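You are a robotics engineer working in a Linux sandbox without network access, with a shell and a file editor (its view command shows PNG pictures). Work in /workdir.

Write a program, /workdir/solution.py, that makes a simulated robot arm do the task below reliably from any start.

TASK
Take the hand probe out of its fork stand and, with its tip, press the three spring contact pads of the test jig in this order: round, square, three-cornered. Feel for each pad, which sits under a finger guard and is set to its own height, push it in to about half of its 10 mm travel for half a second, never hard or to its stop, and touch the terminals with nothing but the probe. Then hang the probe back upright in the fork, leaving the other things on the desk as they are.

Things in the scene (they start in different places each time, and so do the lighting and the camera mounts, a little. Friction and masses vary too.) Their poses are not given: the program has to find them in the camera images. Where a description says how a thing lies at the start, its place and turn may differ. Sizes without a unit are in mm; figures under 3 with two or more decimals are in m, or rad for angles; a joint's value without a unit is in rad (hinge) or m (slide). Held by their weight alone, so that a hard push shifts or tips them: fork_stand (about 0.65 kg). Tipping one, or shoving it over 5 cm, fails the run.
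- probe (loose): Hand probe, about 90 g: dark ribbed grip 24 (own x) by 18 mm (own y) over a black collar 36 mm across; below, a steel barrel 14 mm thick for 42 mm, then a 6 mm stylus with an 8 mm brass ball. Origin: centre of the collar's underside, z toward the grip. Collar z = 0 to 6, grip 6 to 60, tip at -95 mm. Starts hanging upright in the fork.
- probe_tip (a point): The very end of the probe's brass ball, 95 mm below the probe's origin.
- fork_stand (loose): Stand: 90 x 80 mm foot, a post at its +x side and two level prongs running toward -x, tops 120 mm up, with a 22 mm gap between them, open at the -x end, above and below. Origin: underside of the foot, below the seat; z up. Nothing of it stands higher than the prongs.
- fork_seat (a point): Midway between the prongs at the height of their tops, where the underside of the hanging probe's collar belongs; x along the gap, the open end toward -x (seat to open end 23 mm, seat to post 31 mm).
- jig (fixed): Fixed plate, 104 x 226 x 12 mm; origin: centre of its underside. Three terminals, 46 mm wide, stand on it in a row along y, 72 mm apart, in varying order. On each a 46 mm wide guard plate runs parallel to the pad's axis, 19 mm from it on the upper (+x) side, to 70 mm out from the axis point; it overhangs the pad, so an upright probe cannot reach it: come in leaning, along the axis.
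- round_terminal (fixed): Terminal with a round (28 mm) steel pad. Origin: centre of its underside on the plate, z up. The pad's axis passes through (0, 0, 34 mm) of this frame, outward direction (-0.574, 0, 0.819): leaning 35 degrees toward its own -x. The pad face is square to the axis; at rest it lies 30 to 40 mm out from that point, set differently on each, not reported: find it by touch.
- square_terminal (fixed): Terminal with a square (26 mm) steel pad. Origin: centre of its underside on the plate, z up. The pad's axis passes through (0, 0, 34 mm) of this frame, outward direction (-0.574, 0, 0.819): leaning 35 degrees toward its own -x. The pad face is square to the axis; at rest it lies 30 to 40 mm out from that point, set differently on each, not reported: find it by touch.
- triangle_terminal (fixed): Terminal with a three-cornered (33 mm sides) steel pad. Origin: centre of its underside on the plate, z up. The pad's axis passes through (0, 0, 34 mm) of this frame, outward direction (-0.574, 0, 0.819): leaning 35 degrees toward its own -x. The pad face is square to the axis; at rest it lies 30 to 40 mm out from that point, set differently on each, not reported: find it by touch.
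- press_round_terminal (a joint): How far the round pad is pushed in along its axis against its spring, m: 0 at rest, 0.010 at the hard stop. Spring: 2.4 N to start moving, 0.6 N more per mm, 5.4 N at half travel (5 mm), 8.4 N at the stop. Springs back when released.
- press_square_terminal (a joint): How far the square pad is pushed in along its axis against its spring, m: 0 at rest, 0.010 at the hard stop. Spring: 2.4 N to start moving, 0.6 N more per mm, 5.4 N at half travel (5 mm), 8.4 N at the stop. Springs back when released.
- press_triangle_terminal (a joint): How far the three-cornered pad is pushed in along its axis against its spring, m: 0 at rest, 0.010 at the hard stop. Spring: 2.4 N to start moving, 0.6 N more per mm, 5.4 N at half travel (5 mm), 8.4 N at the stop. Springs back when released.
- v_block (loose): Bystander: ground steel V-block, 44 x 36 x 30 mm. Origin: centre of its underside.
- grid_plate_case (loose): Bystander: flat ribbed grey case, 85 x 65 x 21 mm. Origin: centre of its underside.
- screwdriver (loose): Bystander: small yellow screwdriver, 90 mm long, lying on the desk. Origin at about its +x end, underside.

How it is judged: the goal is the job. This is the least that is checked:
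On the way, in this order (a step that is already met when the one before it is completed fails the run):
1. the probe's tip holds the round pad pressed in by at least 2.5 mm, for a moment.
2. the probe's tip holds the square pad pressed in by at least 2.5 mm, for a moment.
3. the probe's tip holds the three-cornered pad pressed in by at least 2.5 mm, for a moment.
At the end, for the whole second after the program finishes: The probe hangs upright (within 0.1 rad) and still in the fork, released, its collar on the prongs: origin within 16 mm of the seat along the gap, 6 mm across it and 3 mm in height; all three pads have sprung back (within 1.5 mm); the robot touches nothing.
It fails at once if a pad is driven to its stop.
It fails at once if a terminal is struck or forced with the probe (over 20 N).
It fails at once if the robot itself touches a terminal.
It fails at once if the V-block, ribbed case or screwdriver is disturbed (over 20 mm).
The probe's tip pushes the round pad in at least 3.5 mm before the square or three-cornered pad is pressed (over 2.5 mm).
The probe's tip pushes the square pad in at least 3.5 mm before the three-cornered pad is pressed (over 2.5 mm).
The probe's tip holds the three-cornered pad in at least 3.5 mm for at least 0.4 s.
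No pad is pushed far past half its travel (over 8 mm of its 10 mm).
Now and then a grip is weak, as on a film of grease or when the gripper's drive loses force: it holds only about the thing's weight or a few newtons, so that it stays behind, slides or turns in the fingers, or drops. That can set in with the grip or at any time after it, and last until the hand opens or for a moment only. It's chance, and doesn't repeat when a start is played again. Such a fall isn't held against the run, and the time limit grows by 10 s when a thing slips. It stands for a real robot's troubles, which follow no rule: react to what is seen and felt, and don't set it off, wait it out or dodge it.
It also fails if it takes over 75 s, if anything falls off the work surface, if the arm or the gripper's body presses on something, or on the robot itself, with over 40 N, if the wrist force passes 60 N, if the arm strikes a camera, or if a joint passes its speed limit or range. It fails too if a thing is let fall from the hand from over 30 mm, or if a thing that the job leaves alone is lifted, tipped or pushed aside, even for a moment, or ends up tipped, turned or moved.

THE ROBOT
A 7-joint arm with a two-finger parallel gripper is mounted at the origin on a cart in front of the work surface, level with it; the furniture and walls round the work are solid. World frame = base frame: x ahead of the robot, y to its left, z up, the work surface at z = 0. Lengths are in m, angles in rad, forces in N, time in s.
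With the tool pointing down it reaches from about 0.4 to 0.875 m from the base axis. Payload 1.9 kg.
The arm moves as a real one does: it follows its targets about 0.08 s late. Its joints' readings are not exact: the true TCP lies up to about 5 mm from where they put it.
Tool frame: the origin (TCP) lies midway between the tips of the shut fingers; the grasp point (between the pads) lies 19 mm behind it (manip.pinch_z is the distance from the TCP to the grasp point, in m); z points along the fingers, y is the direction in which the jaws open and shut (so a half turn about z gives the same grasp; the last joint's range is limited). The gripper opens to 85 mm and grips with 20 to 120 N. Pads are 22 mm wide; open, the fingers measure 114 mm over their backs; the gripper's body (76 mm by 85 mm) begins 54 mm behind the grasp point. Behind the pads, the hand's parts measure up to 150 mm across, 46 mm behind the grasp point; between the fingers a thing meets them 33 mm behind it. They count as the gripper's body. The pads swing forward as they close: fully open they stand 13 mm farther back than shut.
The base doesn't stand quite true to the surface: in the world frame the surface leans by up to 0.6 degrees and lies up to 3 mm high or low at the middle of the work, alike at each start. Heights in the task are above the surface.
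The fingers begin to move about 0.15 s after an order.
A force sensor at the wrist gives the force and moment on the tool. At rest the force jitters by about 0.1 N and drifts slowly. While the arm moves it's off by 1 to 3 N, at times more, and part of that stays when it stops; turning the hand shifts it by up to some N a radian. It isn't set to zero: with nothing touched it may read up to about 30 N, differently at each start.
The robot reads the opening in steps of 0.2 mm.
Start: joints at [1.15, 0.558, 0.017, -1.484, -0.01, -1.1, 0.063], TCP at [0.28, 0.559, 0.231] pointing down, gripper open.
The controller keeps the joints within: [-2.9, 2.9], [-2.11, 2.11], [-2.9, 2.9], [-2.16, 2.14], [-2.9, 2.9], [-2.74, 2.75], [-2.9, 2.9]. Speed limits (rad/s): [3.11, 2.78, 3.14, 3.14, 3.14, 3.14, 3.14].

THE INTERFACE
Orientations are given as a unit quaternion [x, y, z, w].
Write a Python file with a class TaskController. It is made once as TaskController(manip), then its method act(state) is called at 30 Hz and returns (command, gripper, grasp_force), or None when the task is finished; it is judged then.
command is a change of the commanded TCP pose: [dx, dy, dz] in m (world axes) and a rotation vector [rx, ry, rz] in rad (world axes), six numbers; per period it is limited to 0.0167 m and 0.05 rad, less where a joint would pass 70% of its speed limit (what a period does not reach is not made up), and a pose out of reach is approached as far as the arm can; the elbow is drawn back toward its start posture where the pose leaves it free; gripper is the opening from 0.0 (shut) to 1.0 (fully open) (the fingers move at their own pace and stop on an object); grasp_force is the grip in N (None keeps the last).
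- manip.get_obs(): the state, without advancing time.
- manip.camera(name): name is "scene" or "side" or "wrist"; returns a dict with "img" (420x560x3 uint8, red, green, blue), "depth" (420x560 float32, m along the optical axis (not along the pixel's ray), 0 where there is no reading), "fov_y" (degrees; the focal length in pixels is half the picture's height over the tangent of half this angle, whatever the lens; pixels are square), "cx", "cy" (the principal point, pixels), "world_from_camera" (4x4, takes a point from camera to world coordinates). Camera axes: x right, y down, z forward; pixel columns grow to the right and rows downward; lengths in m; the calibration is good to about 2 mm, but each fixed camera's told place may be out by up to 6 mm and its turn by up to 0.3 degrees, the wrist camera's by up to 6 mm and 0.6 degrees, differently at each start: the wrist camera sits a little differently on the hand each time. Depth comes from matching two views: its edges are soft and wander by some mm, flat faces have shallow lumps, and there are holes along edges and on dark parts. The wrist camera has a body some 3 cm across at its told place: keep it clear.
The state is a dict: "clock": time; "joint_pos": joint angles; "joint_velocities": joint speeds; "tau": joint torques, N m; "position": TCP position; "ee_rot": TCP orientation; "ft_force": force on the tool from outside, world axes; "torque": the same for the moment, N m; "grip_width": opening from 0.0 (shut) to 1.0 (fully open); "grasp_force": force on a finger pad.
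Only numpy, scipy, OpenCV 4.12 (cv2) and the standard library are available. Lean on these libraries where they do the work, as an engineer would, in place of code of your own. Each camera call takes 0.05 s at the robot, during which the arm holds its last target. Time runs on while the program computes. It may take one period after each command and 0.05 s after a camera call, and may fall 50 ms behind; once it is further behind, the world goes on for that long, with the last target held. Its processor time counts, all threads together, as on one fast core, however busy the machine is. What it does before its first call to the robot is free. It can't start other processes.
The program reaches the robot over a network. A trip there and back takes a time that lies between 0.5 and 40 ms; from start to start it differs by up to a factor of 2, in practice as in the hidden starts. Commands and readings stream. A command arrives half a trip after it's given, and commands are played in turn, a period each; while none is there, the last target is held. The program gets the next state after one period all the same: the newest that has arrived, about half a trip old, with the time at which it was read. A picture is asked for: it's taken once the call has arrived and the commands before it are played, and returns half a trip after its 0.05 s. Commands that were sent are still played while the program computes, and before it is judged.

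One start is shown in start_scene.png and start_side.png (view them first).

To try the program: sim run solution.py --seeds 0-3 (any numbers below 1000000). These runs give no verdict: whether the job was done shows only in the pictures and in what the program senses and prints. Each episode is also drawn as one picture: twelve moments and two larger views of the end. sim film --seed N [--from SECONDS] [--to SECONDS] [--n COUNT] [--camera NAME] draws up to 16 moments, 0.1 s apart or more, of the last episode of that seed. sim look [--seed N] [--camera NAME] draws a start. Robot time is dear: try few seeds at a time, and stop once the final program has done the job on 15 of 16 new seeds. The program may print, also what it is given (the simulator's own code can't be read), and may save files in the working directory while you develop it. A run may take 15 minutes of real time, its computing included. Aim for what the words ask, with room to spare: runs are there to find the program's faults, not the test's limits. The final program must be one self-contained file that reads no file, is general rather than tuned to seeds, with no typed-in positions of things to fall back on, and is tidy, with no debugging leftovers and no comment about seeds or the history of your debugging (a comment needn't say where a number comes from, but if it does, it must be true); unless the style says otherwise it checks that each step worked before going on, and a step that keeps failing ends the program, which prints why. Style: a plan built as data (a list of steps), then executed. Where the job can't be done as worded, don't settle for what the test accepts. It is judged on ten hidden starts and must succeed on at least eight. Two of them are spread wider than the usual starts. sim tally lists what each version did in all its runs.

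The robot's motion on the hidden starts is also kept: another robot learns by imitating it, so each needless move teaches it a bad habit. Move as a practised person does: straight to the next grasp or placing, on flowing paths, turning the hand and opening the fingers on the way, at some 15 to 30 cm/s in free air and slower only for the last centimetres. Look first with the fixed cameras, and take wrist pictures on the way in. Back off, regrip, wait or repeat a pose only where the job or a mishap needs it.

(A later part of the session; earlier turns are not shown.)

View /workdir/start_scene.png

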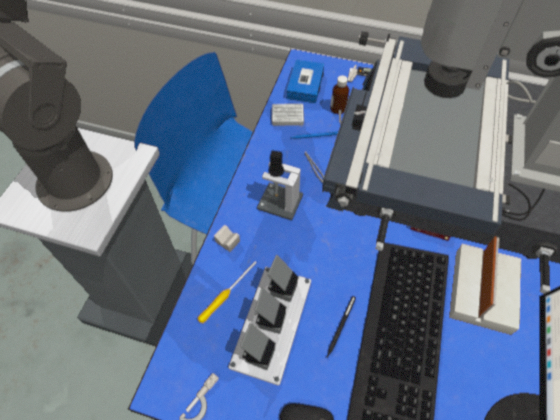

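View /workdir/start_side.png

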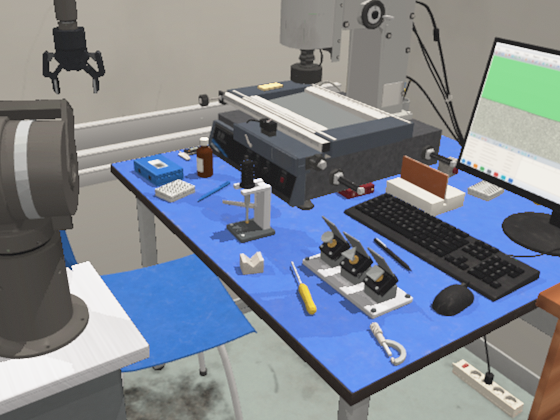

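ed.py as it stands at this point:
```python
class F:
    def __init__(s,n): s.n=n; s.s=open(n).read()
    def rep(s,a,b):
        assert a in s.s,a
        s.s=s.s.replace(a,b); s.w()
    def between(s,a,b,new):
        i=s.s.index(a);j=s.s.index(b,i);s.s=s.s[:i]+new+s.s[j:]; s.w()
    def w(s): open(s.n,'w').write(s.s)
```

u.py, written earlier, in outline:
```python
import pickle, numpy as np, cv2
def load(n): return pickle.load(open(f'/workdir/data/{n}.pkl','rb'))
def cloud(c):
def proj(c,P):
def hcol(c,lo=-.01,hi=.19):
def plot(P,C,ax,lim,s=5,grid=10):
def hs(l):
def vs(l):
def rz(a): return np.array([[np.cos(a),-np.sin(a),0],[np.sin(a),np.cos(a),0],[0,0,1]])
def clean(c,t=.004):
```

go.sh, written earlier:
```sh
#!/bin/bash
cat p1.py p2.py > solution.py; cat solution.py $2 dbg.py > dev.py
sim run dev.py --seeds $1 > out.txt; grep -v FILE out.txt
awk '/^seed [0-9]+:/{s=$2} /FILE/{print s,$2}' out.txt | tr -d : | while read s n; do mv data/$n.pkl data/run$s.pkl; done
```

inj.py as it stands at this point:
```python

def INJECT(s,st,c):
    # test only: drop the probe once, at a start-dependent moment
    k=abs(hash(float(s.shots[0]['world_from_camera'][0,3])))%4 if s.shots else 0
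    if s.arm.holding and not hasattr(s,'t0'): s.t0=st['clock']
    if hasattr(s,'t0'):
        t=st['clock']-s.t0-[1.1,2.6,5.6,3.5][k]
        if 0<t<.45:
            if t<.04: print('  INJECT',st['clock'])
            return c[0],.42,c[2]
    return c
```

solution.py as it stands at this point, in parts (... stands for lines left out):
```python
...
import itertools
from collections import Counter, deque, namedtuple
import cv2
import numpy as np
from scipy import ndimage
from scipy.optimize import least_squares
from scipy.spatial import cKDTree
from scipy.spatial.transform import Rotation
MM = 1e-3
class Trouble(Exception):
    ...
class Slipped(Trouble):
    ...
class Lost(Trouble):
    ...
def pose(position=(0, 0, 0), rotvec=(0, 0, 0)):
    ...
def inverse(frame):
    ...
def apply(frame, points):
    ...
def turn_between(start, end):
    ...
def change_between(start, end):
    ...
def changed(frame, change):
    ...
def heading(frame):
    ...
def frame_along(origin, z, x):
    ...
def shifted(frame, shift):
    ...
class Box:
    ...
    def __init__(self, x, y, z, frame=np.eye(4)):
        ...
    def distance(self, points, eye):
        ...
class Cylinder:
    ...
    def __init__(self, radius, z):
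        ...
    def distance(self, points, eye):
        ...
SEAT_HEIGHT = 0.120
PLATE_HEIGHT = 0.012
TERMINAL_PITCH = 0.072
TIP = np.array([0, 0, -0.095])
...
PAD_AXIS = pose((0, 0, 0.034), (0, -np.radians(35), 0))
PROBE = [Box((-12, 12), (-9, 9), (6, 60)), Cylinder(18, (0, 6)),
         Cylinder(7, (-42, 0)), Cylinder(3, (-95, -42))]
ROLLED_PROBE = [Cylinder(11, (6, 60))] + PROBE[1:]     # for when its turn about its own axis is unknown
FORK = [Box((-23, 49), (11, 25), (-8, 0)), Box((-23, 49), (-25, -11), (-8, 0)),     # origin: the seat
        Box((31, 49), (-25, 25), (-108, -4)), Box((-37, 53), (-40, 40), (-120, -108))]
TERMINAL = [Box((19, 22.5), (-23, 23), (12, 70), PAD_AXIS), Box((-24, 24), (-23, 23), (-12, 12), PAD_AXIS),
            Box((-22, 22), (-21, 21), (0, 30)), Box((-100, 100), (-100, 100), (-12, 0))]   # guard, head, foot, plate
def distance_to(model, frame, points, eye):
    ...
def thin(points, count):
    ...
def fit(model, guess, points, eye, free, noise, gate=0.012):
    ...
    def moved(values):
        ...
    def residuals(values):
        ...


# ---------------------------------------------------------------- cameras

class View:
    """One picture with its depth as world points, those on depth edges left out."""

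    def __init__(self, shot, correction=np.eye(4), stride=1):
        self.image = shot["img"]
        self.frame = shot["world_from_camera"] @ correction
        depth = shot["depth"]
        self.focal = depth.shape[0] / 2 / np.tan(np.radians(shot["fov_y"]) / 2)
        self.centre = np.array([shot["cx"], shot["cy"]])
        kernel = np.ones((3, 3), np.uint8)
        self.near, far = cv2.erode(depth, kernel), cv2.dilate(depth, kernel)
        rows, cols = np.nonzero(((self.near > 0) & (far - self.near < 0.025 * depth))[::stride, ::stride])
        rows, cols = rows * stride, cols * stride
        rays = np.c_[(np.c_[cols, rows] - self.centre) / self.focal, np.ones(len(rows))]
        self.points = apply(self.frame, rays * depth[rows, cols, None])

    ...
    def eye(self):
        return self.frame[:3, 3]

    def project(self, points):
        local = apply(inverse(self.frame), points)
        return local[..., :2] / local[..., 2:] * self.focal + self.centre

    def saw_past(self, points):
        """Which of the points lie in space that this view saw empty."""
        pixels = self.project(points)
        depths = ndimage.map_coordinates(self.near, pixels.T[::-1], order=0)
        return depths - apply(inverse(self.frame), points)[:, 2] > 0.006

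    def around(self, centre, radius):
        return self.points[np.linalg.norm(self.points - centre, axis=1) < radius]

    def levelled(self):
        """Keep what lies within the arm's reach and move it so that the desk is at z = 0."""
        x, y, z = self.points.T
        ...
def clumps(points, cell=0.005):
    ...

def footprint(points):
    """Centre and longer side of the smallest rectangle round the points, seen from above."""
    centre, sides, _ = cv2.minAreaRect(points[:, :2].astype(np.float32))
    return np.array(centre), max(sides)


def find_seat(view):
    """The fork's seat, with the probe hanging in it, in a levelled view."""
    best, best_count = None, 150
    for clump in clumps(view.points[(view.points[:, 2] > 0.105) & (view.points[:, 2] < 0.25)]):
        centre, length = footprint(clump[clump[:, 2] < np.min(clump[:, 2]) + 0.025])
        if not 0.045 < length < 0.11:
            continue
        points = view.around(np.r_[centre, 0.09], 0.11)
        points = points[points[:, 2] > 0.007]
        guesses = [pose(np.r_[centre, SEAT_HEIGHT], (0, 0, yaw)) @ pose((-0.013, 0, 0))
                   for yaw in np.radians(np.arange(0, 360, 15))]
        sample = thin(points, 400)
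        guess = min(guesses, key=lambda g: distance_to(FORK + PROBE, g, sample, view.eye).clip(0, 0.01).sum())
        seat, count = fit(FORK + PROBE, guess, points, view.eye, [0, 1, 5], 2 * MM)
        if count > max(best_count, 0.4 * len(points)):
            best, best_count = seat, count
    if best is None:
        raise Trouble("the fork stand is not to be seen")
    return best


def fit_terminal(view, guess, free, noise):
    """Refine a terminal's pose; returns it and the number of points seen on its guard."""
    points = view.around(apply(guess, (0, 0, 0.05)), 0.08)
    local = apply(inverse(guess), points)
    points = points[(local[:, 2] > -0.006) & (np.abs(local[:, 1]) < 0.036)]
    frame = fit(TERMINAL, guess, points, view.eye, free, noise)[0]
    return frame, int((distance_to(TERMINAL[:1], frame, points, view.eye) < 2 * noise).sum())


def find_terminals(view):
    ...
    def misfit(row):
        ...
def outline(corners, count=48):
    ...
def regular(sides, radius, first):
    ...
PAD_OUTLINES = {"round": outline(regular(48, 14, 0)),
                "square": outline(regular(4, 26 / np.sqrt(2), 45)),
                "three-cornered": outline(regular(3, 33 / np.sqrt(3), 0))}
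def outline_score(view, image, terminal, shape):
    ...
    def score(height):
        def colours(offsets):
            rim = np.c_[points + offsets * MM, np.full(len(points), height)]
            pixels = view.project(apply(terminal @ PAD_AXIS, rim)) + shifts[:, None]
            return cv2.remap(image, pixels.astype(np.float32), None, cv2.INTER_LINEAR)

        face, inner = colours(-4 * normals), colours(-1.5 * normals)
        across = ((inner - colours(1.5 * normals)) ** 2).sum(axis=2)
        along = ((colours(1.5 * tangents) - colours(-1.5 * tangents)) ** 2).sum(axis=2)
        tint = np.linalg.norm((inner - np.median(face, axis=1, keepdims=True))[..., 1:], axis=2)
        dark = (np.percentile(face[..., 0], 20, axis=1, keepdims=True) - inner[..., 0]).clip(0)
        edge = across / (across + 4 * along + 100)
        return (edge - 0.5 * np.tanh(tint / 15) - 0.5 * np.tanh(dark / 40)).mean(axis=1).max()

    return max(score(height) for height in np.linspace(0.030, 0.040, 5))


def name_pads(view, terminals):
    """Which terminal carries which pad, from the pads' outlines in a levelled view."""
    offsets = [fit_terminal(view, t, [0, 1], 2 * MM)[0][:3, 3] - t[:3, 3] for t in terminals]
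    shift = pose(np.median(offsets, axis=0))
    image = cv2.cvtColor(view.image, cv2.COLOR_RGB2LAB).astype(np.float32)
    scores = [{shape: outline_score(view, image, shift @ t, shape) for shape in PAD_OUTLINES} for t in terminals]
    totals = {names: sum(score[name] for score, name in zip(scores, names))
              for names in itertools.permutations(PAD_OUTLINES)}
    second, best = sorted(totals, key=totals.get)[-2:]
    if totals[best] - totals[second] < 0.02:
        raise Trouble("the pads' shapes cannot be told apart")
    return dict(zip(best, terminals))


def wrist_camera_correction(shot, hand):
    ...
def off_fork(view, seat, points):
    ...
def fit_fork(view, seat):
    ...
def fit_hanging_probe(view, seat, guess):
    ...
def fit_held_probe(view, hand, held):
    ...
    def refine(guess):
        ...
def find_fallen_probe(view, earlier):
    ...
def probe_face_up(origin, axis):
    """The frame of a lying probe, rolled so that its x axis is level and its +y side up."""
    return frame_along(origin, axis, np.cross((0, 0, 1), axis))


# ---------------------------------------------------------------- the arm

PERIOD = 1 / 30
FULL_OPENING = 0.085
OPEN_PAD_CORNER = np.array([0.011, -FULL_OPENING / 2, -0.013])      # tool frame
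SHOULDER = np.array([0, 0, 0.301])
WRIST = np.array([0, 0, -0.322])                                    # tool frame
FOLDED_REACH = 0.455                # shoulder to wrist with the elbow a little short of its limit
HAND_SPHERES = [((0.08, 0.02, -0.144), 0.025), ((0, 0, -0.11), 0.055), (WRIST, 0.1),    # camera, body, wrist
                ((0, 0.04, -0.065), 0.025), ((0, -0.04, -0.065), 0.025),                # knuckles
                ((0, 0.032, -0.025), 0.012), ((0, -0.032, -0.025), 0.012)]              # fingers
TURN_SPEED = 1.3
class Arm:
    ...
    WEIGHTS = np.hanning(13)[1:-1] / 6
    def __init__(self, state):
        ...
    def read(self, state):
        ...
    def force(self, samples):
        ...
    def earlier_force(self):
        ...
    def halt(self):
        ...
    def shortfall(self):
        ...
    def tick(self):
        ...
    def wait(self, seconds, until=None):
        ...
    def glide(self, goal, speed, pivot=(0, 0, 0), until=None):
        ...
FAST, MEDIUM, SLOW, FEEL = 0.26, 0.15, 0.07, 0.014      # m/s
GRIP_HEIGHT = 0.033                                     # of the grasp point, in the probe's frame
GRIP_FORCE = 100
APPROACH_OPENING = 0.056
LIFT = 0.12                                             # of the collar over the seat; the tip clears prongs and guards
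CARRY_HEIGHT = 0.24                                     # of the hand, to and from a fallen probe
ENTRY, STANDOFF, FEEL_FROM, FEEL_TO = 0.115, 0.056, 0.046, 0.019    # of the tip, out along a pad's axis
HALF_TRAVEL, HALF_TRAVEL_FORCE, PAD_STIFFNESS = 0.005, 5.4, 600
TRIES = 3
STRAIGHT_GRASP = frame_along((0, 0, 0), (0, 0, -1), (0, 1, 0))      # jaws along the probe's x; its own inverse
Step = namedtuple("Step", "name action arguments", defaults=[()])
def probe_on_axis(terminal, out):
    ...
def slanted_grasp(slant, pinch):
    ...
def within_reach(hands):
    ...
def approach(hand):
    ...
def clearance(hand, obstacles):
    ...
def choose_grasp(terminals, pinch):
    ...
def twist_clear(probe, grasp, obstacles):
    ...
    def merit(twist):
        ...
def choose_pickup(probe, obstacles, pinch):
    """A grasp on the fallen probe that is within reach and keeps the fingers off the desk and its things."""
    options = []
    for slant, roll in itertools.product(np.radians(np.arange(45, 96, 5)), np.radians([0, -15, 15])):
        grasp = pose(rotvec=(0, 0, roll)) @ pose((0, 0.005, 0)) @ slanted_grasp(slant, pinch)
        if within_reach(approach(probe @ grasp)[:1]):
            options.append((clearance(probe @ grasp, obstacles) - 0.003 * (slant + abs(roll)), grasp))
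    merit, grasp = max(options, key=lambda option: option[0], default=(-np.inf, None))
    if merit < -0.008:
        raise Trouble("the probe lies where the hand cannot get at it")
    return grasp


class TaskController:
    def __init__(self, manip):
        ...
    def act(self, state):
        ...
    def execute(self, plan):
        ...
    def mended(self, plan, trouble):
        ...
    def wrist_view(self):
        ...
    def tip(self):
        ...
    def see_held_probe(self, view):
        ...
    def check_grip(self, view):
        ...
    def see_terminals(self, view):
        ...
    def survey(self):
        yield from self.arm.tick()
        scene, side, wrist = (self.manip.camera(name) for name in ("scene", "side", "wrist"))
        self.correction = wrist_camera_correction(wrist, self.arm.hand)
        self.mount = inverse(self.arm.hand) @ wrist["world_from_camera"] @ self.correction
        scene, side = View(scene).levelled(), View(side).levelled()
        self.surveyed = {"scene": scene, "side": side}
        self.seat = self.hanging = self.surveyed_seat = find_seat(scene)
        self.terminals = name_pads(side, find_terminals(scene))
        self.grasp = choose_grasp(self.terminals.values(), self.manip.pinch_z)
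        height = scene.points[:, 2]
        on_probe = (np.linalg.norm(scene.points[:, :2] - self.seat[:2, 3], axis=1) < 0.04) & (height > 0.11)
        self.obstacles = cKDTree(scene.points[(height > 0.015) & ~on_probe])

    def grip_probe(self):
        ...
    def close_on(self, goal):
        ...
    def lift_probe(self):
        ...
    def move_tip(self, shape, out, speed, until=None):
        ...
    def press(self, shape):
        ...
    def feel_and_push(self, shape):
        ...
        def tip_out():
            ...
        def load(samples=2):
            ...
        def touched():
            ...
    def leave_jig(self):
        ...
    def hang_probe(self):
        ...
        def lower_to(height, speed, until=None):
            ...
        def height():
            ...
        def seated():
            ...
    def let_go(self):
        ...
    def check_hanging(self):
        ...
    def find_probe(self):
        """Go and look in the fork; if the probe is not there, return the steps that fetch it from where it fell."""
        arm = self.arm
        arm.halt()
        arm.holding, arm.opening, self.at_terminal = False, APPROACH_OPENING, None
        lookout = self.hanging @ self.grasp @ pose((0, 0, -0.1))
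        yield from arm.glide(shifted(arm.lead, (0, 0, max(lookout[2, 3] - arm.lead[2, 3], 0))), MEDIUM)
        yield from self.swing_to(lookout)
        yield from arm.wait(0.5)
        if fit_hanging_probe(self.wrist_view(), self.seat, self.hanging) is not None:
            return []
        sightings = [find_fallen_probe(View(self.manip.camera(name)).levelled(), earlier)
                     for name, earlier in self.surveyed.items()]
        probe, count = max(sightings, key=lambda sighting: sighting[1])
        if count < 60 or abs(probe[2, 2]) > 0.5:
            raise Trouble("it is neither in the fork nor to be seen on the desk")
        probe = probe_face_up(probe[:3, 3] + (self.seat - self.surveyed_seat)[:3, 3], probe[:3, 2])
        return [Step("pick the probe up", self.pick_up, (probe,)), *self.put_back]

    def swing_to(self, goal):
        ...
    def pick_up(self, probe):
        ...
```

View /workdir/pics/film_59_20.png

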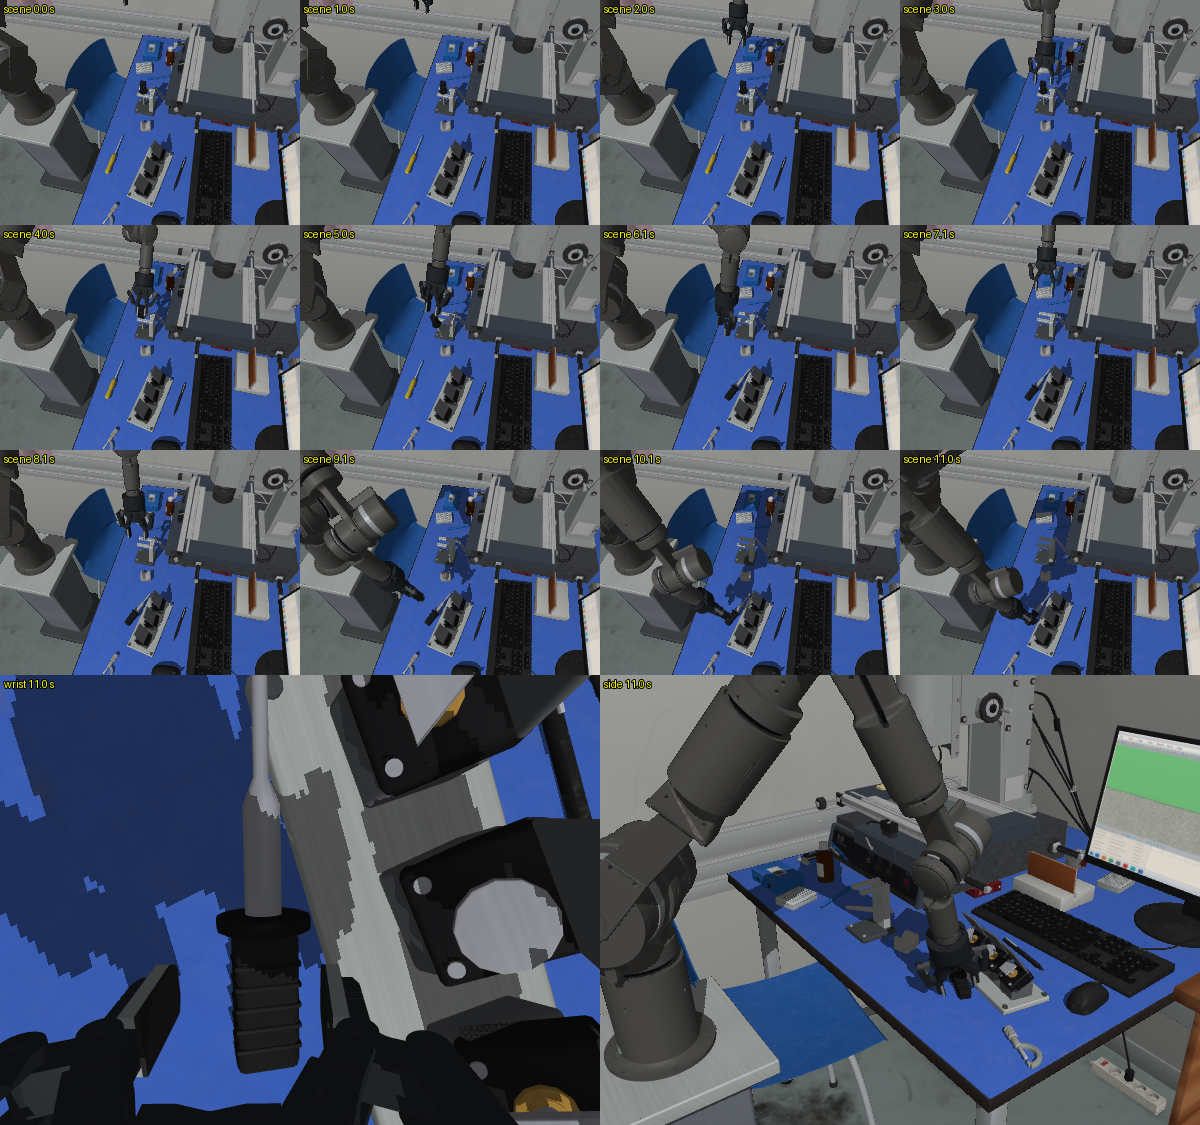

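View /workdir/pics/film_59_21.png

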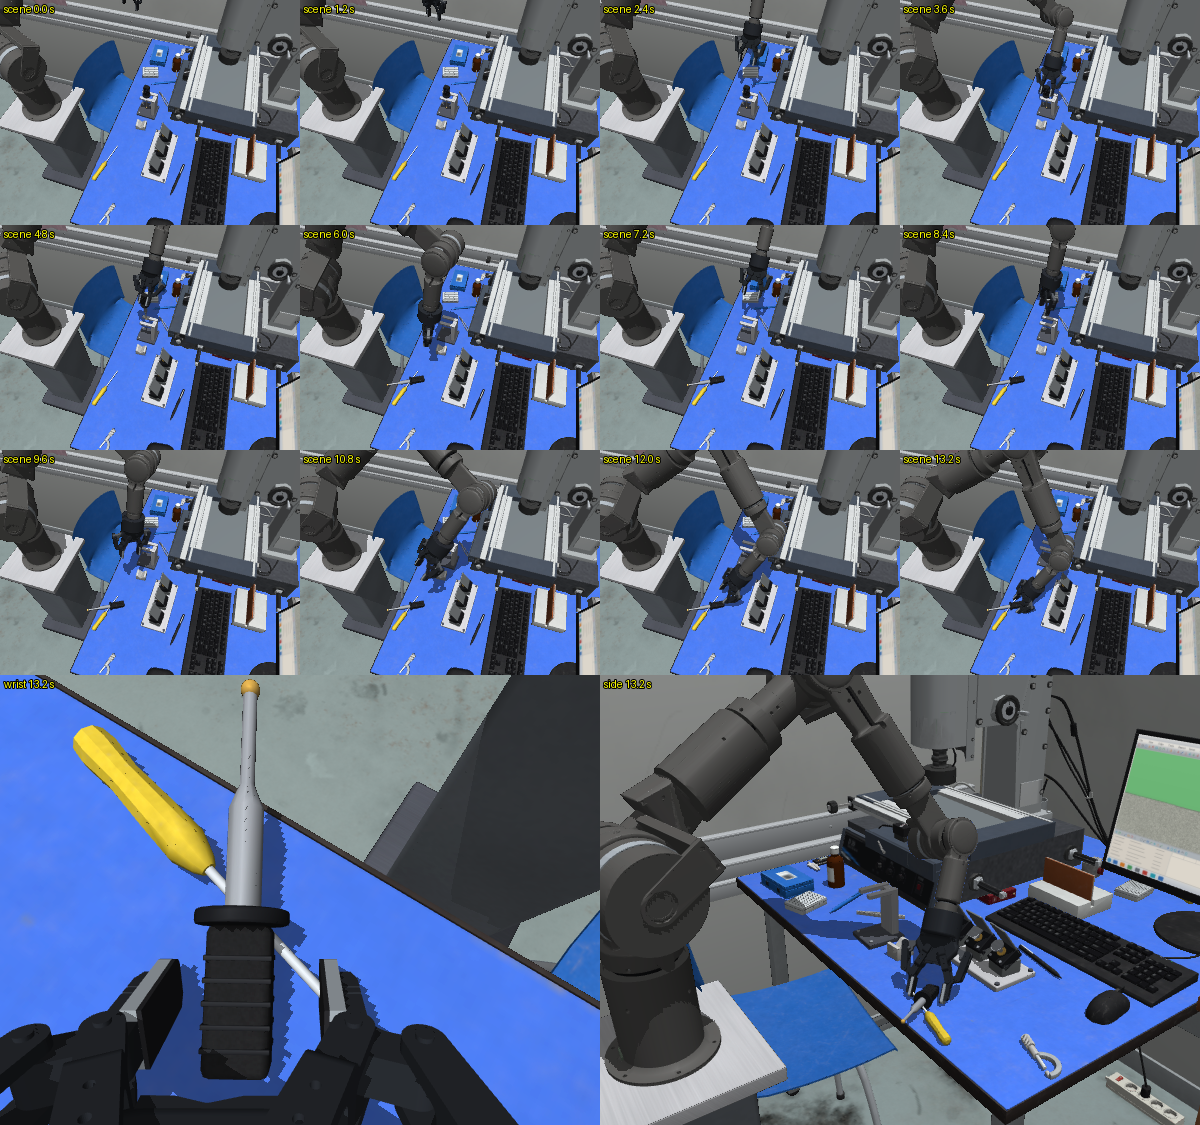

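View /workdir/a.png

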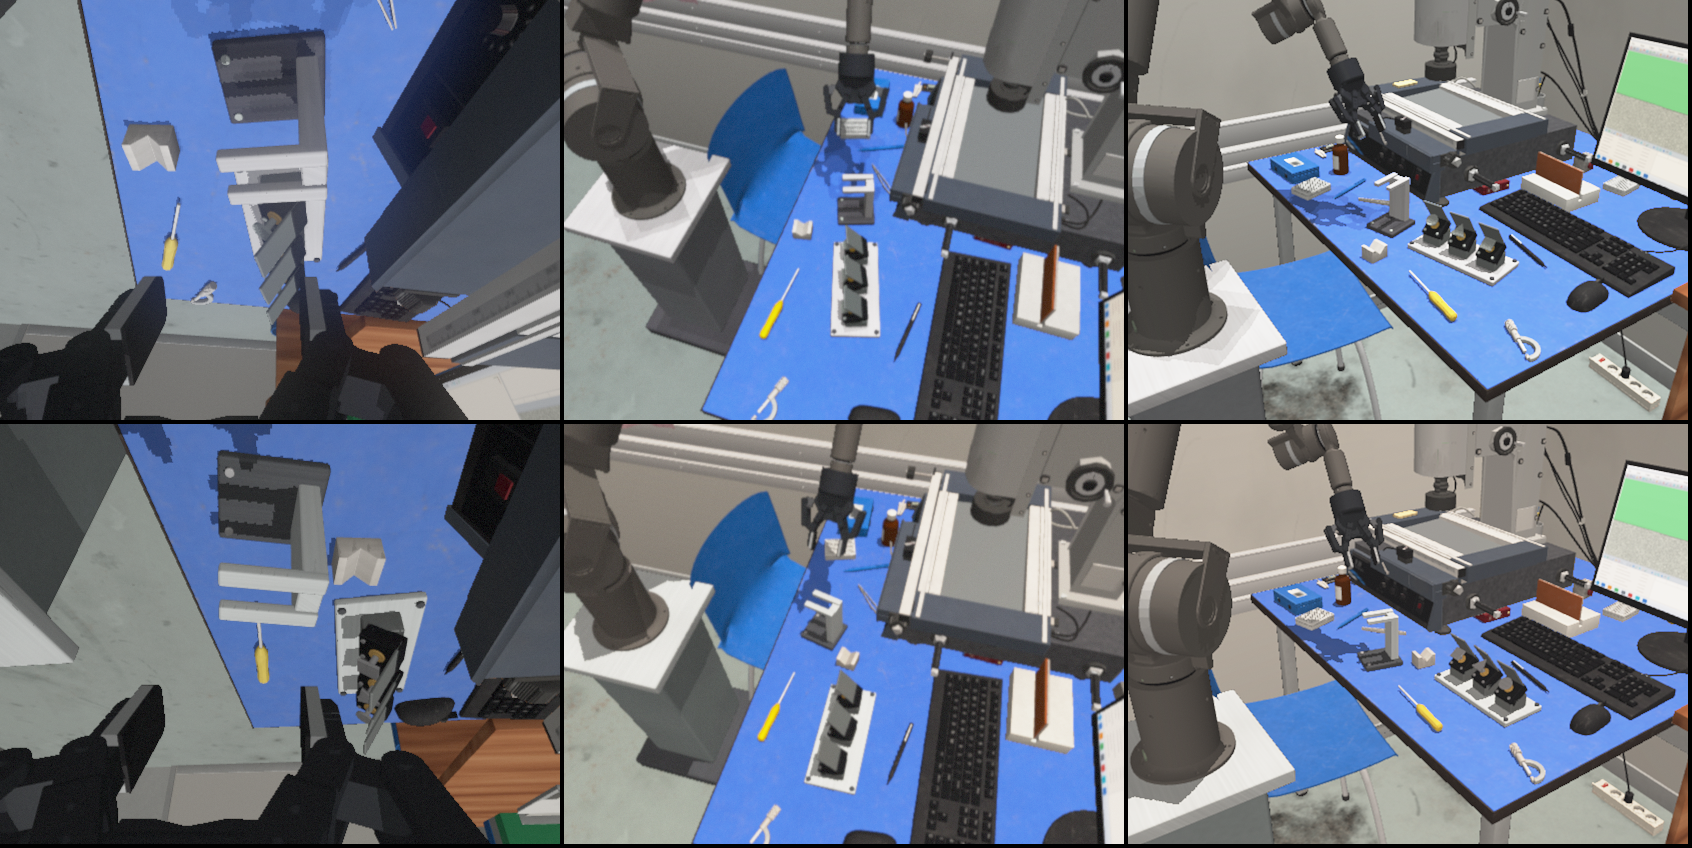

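```bash
cd /workdir; python3 - <<'E'
from ed import F
f=F('p2.py')
f.between("    options = []\n","    merit, grasp",'''    options = []
    for slant in np.radians(np.arange(45, 96, 5)):
        grasp = shifted(slanted_grasp(slant, pinch), (0, 0.0135, 0))    # the fingertips end above the grip's underside
        if within_reach([probe @ grasp]):
            options.append((clearance(probe @ grasp, obstacles) - 0.003 * abs(slant - 1.1), grasp))
''')
f.rep("((0, 0.032, -0.025), 0.012), ((0, -0.032, -0.025), 0.012)]              # fingers","((0, 0.033, -0.015), 0.01), ((0, -0.033, -0.015), 0.01)]                # fingers")
f.rep("if merit < -0.008:","if merit < -0.005:")
f.rep("(height > 0.015)","(height > 0.009)")
f.rep('''            raise Trouble("it is neither''','''            raise Trouble("it is neither''')
E
./go.sh 20-21 inj.py | grep -vE "term " | cut -c1-200;sed -i 's/\[1.1,2.6,5.6,3.5\]\[k\]/5.6/' inj.py; ./go.sh 28-29 inj.py | grep -vE "term " | cut -c1-200
```

```text
seed 20: stopped at 11.93 s: the force at the wrist passed 60 N (11.93 s, 0.21 s of it while the program computed)
  peaks (forces smoothed over 0.04 s; joint_speed as a share of its limit): {'wrist_N': 63.75, 'joint_speed': 0.4}
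  printed:
      3.6 slant 35 probe-seat [2.9 0.2 0. ] yaw 3 width 22.5 [0.502 0.118 0.116]
      4.3 held [-0.1  2.2 -1.6] [-0.1  1.5 -1.6]
      INJECT 4.6917
    Could not press the round pad: the probe has left the hand.
      7.1 fallen [ 0.488 -0.217  0.014] [-0.19  0.97 -0.16]
seed 21: ran (39.04 s, 0.31 s of it while the program computed)
  peaks (forces smoothed over 0.04 s; joint_speed as a share of its limit): {'wrist_N': 9.6, 'joint_speed': 0.5}
  printed:
      3.6 slant 35 probe-seat [ 4.2 -0.1  0. ] yaw -4 width 22.7 [0.495 0.122 0.116]
      4.3 held [-0.   1.7 -1.7] [ 0.1  1.5 -1.7]
      INJECT 4.7167
      INJECT 4.75
    Could not press the round pad: the probe has left the hand.
      7.1 fallen [ 0.474 -0.135  0.012] [ 0.36  0.92 -0.16]
      14.3 held [-0.   6.9 -2.1] [-0.9 54.  10.4]
      17.7 slant 64.7055238754897
      17.9 held [-0.1  7.3 -2.8] [-0.6 54.4  9.7]
      19.1 seated [-2.8 -3.   1.9]
      21.6 slant 35 probe-seat [-0.6 -0.7  0. ] yaw 1 width 22.7 [0.494 0.121 0.116]
      22.3 held [0.3 3.8 0.5] [0.6 4.  0.5]
      23.7 held [0.7 3.7 0.5] [0.2 4.2 0.5]
      24.3 held [0.2 3.7 0.5] [0.5 4.1 0.5]
    The round pad was held 5.2 mm in with 5.4 N.
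      27.7 held [0.  3.8 0.6] [0.7 4.3 0.6]
    The square pad was held 5.6 mm in with 5.9 N.
      31.1 held [0.1 3.7 0.5] [0.5 4.2 0.5]
    The three-cornered pad was held 5.3 mm in with 5.8 N.
      35.4 held [0.2 3.8 0.4] [1.  4.2 0.5]
      36.6 seated [ 0.4 -2.4  1.9]
    Pressed the three pads and hung the probe back.
      WEAK 7 [(4.9, 51), (5.8, 0), (12.7, 66), (36.8, 49)] (36.8, 49)
      catchups 7
seed 20 drawn, picture: /workdir/pics/film_63_20.png
seed 21 drawn, picture: /workdir/pics/film_63_21.png
2 run
seed 28: ran (39.72 s, 0.11 s of it while the program computed)
  peaks (forces smoothed over 0.04 s; joint_speed as a share of its limit): {'wrist_N': 7.78, 'joint_speed': 0.35}
  printed:
      3.5 slant 35 probe-seat [-1.3 -0.9  0. ] yaw 4 width 22.5 [0.428 0.06  0.116]
      4.2 held [ 0.   0.8 -1.2] [-0.2  1.4 -1.2]
      5.7 held [-0.1  0.8 -1.3] [-0.1  1.4 -1.3]
      6.4 held [-0.   0.7 -1.2] [ 0.1  1.3 -1.2]
    The round pad was held 4.4 mm in with 5.1 N.
      INJECT 9.175
    Could not press the square pad: the probe does not show between the fingers.
      11.9 fallen [ 0.519 -0.092  0.013] [-0.9   0.43 -0.04]
      17.9 held [-1.1 16.1  0.9] [ 3.7 89.6 35.9]
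      20.1 slant 85.77925897702639
      20.4 held [-1.  16.2  1. ] [ 3.6 90.  36.3]
      21.8 seated [0.4 0.5 2. ]
      24.6 slant 35 probe-seat [-0.4  2.9  0. ] yaw 17 width 16.3 [0.428 0.059 0.116]
      25.3 held [-2.  -2.7 -1.2] [ 2.8 -5.5 -1.1]
      27.0 held [-2.  -2.6 -1.2] [ 2.1 -5.2 -1. ]
      27.7 held [-1.7 -2.7 -1. ] [ 1.8 -5.2 -0.9]
    The square pad was held 4.2 mm in with 5.0 N.
      30.7 held [-1.8 -2.8 -1.1] [ 2.1 -5.2 -0.9]
    The three-cornered pad was held 5.3 mm in with 5.1 N.
      35.8 held [-1.6 -2.8 -1.1] [ 1.9 -5.4 -1. ]
      37.3 seated [-0.6 -1.3  1.8]
    Pressed the three pads and hung the probe back.
      WEAK 10 [(8.7, 30), (9.3, 54), (16.3, 73), (22.0, 0), (24.6, 55)] (37.5, 0)
      catchups 0
seed 29: ran (15.05 s, 0.22 s of it while the program computed)
  peaks (forces smoothed over 0.04 s; joint_speed as a share of its limit): {'wrist_N': 5.05, 'joint_speed': 0.24}
  printed:
      3.4 slant 35 probe-seat [-1.4 -0.3  0. ] yaw 9 width 22.5 [0.451 0.136 0.115]
      4.1 held [-0.1  0.3 -0.9] [-0.3  0.4 -0.9]
      5.7 held [ 0.   0.3 -0.8] [-0.4  0.3 -0.8]
      6.4 held [ 0.2  0.3 -0.8] [-0.6  0.3 -0.8]
    The round pad was held 5.5 mm in with 5.3 N.
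      INJECT 9.0333
    Could not press the square pad: the probe has left the hand.
    Could not find the probe: it is neither in the fork nor to be seen on the desk.
    Could not find the probe: it is neither in the fork nor to be seen on the desk.
    Could not find the probe: it is neither in the fork nor to be seen on the desk.
    Giving up after 3 tries.
      catchups 0
seed 28 drawn, picture: /workdir/pics/film_65_28.png
seed 29 drawn, picture: /workdir/pics/film_65_29.png
2 run
```

View /workdir/pics/film_63_20.png

View /workdir/pics/film_65_28.png

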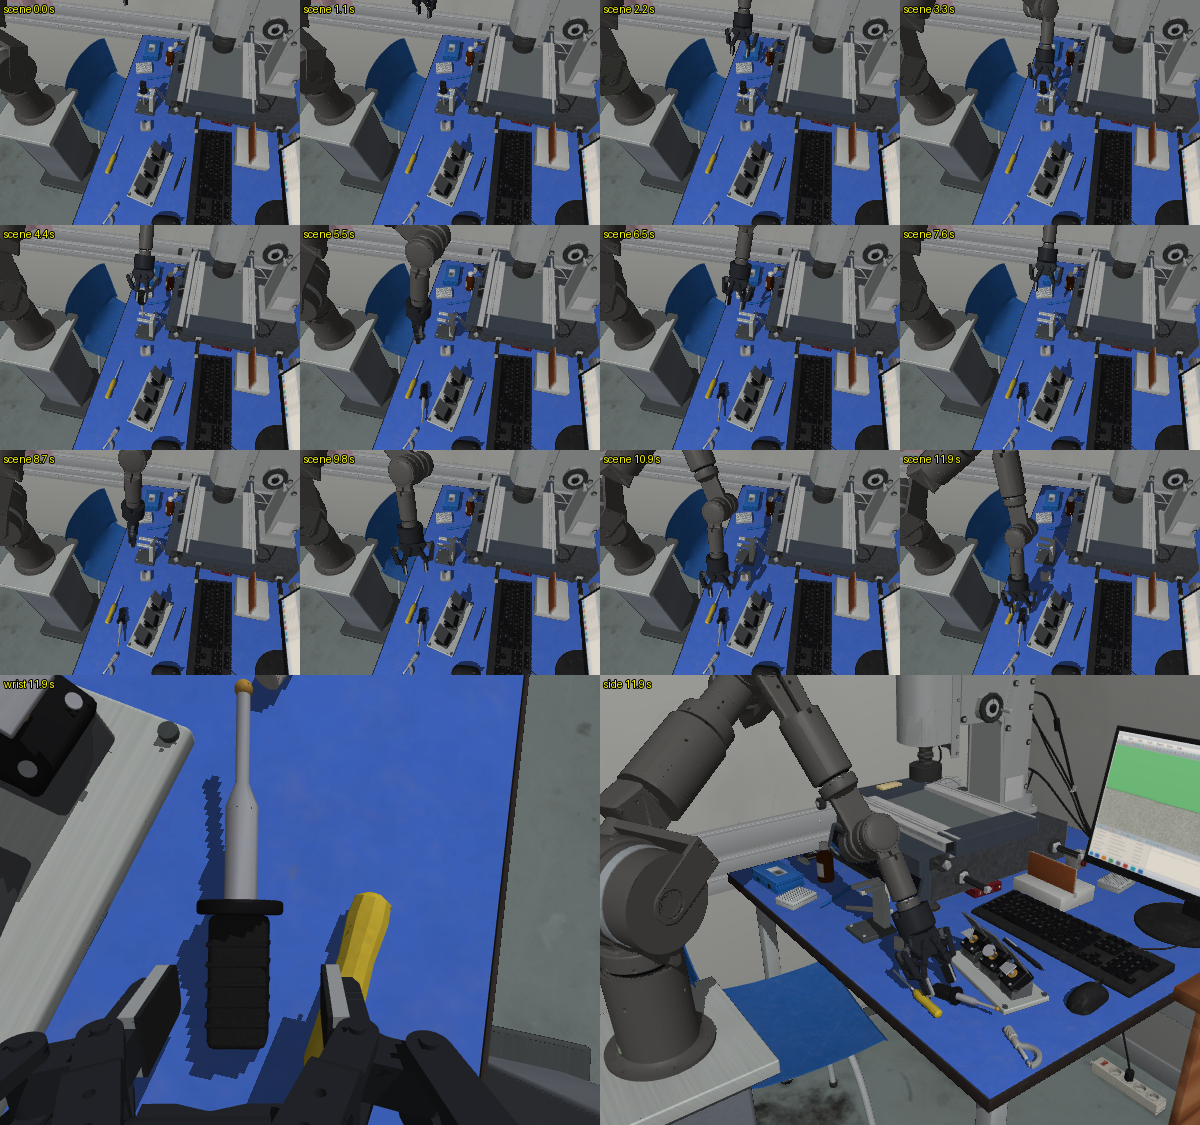

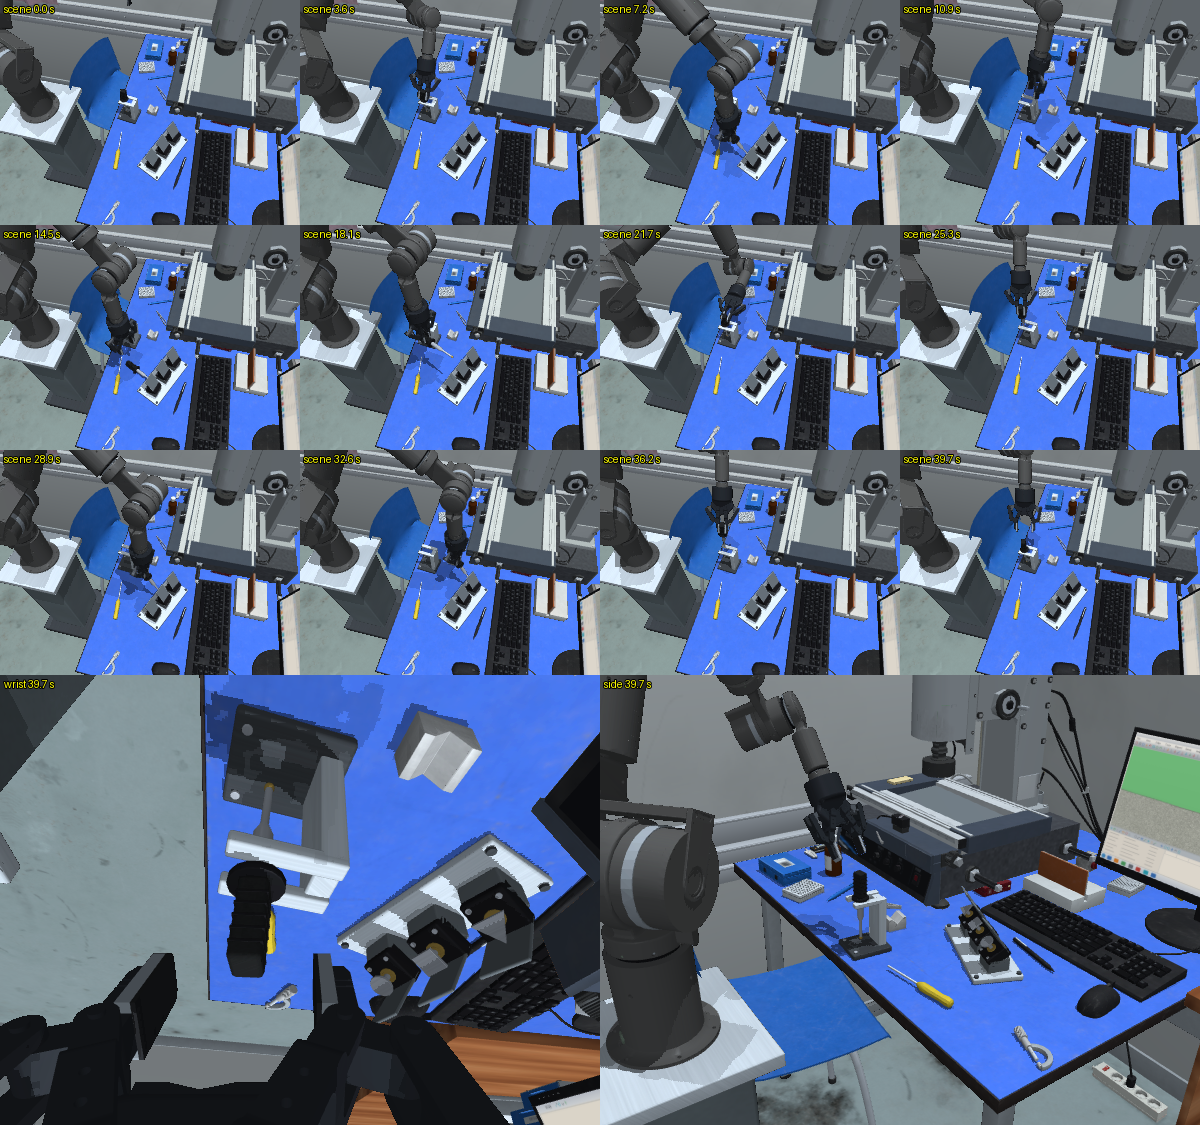

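```bash
cd /workdir; python3 - <<'E'
from ed import F
f=F('p1.py')
f.between("    def saw_past","    def around",'''    def depth_past(self, points):
        """How far behind each point this view saw a surface: negative if it is hidden, zero if unknown."""
        pixels = self.project(points)
        depths = ndimage.map_coordinates(self.near, pixels.T[::-1], order=0)
        return np.where(depths > 0, depths - apply(inverse(self.frame), points)[:, 2], 0)

''')
f.between("def find_seat","def fit_terminal",'''def find_seat(view):
    """The fork's seat, with the probe hanging in it, in a levelled view."""
    def spots(low, high, longest):
        footprints = map(footprint, clumps(view.points[(view.points[:, 2] > low) & (view.points[:, 2] < high)]))
        return [centre for centre, length in footprints if length < longest]

    grips = [(centre, 0) for centre in spots(0.14, 0.2, 0.045)]
    prongs = [(centre, -0.013) for centre in spots(0.11, 0.13, 0.1)]
    for candidates in (grips, prongs):
        found = []
        for centre, to_seat in candidates:
            points = view.around(np.r_[centre, 0.09], 0.11)
            points = points[(points[:, 2] > 0.007) & (np.linalg.norm(points[:, :2] - centre, axis=1) < 0.06)]
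            sample = thin(points, 400)
            guesses = [pose(np.r_[centre, SEAT_HEIGHT], (0, 0, yaw)) @ pose((to_seat, 0, 0))
                       for yaw in np.radians(np.arange(0, 360, 15))]
            guess = min(guesses, key=lambda g: distance_to(FORK + PROBE, g, sample, view.eye).clip(0, 0.01).sum())
            seat, count = fit(FORK + PROBE, guess, points, view.eye, [0, 1, 5], 2 * MM)
            if count > max(350, 0.55 * len(points)):
                found.append((count, seat))
        if found:
            return max(found, key=lambda result: result[0])[1]
    raise Trouble("the fork stand is not to be seen")


''')
f.rep('''        edge = across / (across + 4 * along + 100)
        return (edge - 0.5 * np.tanh(tint / 15) - 0.5 * np.tanh(dark / 40)).mean(axis=1).max()''','''        edge = across / (across + 4 * along + 100)
        visible = view.depth_past(rim(-1.5 * normals)) > -0.025
        return (visible * (edge - 0.5 * np.tanh(tint / 15) - 0.5 * np.tanh(dark / 40))).mean(axis=1).max()''')
f.between("        def colours","            return cv2.remap",'''        def rim(offsets):
            return apply(terminal @ PAD_AXIS, np.c_[points + offsets * MM, np.full(len(points), height)])

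        def colours(offsets):
            pixels = view.project(rim(offsets)) + shifts[:, None]
''')
i=f.s.index("def name_pads");f.s=f.s[:i]+'''def shape_scores(view, terminals, noise):
    """For each terminal (rows), how well its pad matches each shape (columns)."""
    offsets = [fit_terminal(view, t, [0, 1], noise)[0][:3, 3] - t[:3, 3] for t in terminals]
    image = cv2.cvtColor(view.image, cv2.COLOR_RGB2LAB).astype(np.float32)
    return np.array([[outline_score(view, image, shifted(t, np.median(offsets, axis=0)), shape)
                      for shape in PAD_OUTLINES] for t in terminals])


def assign_shapes(scores):
    """The terminal's number for each shape, and by how much this beats the next best assignment."""
    totals = {order: scores[order, range(3)].sum() for order in itertools.permutations(range(3))}
    second, best = sorted(totals, key=totals.get)[-2:]
    return dict(zip(PAD_OUTLINES, best)), totals[best] - totals[second]
''';f.w()
E
cat p1.py p2.py > solution.py; cat > t10.py <<'E'
import u,glob,solution
from solution import *
D=u.load('lab');M=[]
of=solution.fit
for n in range(30):
    d=u.load(f'cap{n}');sc=View(d['scene']).levelled();sd=View(d['side']).levelled()
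    L=[]
    def ff(m,g,p,*a):
        r=of(m,g,p,*a);L.append((r[1],round(r[1]/len(p),2)));return r
    solution.fit=ff;s=find_seat(sc);solution.fit=of
    T=find_terminals(sc);o,m=assign_shapes(shape_scores(sd,T,2*MM))
    print(n,s[:2,3].round(3),round(np.degrees(heading(s))),L,all(D[n][2][i]==k for k,i in o.items()),round(m,2))
for f in sorted(glob.glob('data/run*')):
    d=u.load(f[5:-4]);T=list(d['terminals'].values());out=[]
    for c in d['shots'][3:5]:
        S=shape_scores(View(c,d['correction'],2),T,MM);lab=[list(d['terminals']).index(k) for k in PAD_OUTLINES]
        t={o:S[o,range(3)].sum() for o in itertools.permutations(range(3))};tt=t.pop(tuple(lab));out.append(round(float(tt-max(t.values())),2))
    print(f,round(np.degrees(heading(T[1]))),out)
E
python3 t10.py
```

```text
0 [0.471 0.107] -10 [(1213, 0.96)] True 0.63
1 [0.425 0.185] -19 [(1156, 0.96)] True 0.47
2 [0.428 0.187] -4 [(1033, 0.95)] True 0.59
3 [0.438 0.099] -19 [(1114, 0.89)] True 0.52
4 [0.46  0.182] 4 [(1037, 0.95)] True 0.38
5 [0.497 0.097] 10 [(1155, 0.96)] True 0.53
6 [0.432 0.096] 6 [(1115, 0.96)] True 0.6
7 [0.475 0.128] -7 [(1152, 0.95)] True 0.33
8 [0.436 0.182] 15 [(1000, 0.94)] True 0.62
9 [0.536 0.07 ] -8 [(1230, 0.97)] True 0.61
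10 [0.449 0.214] 13 [(1048, 0.95)] True 0.64
11 [0.453 0.101] -11 [(1221, 0.96)] True 0.54
12 [0.433 0.096] 5 [(1106, 0.95)] True 0.58
13 [0.488 0.079] 10 [(1180, 0.96)] True 0.47
14 [0.474 0.067] 17 [(1207, 0.97)] True 0.47
15 [0.427 0.11 ] 15 [(1109, 0.94)] True 0.3
16 [0.521 0.096] 18 [(1157, 0.95)] True 0.59
17 [0.47 0.09] -14 [(1223, 0.96), (0, 0.0)] True 0.53
18 [0.437 0.159] -14 [(1108, 0.91), (141, 0.16)] True 0.52
19 [0.432 0.108] -17 [(1114, 0.94)] True 0.51
20 [0.504 0.116] -1 [(1182, 0.95)] True 0.48
21 [0.494 0.123] -2 [(1052, 0.95)] True 0.55
22 [0.429 0.125] -14 [(1235, 0.96)] True 0.62
23 [0.535 0.117] -19 [(1170, 0.97)] True 0.39
24 [0.493 0.115] 6 [(1126, 0.96)] True 0.45
25 [0.512 0.105] -7 [(1123, 0.95)] True 0.57
26 [0.441 0.171] 21 [(1047, 0.94)] True 0.54
27 [0.466 0.093] 6 [(1071, 0.96)] True 0.52
28 [0.425 0.061] -5 [(1222, 0.95), (172, 0.21)] True 0.56
29 [0.454 0.135] -9 [(1047, 0.94), (0, 0.0)] True 0.68
data/run0.pkl 10 [-0.17, -0.12]
data/run1.pkl 23 [0.07, 0.02]
data/run10.pkl -8 [0.15, 0.42]
data/run100.pkl -6 [0.43, 0.38]
data/run101.pkl 12 [0.1, 0.24]
data/run102.pkl 3 [-0.05, 0.09]
data/run103.pkl 9 [0.01, 0.02]
data/run104.pkl 4 [0.18, 0.39]
data/run105.pkl -3 [0.23, -0.01]
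data/run106.pkl 11 [0.02, 0.12]
data/run107.pkl 4 [0.04, -0.32]
data/run108.pkl 27 [-0.03, -0.06]
data/run109.pkl -9 [0.19, 0.67]
data/run110.pkl 1 [0.32, -0.04]
data/run111.pkl 21 [-0.22, -0.01]
data/run16.pkl 24 [-0.05, -0.09]
data/run17.pkl -4 [0.26, 0.35]
data/run2.pkl 9 [0.12, 0.11]
data/run21.pkl 2 [0.26, 0.29]
data/run23.pkl -9 [-0.11, 0.26]
data/run28.pkl -19 [0.8, 0.88]
data/run29.pkl -13 [0.39, 0.37]
data/run3.pkl -8 [-0.08, 0.22]
data/run7.pkl -25 [0.31, 0.56]
data/run8.pkl 17 [0.01, -0.05]
data/run9.pkl 6 [-0.09, -0.01]
```

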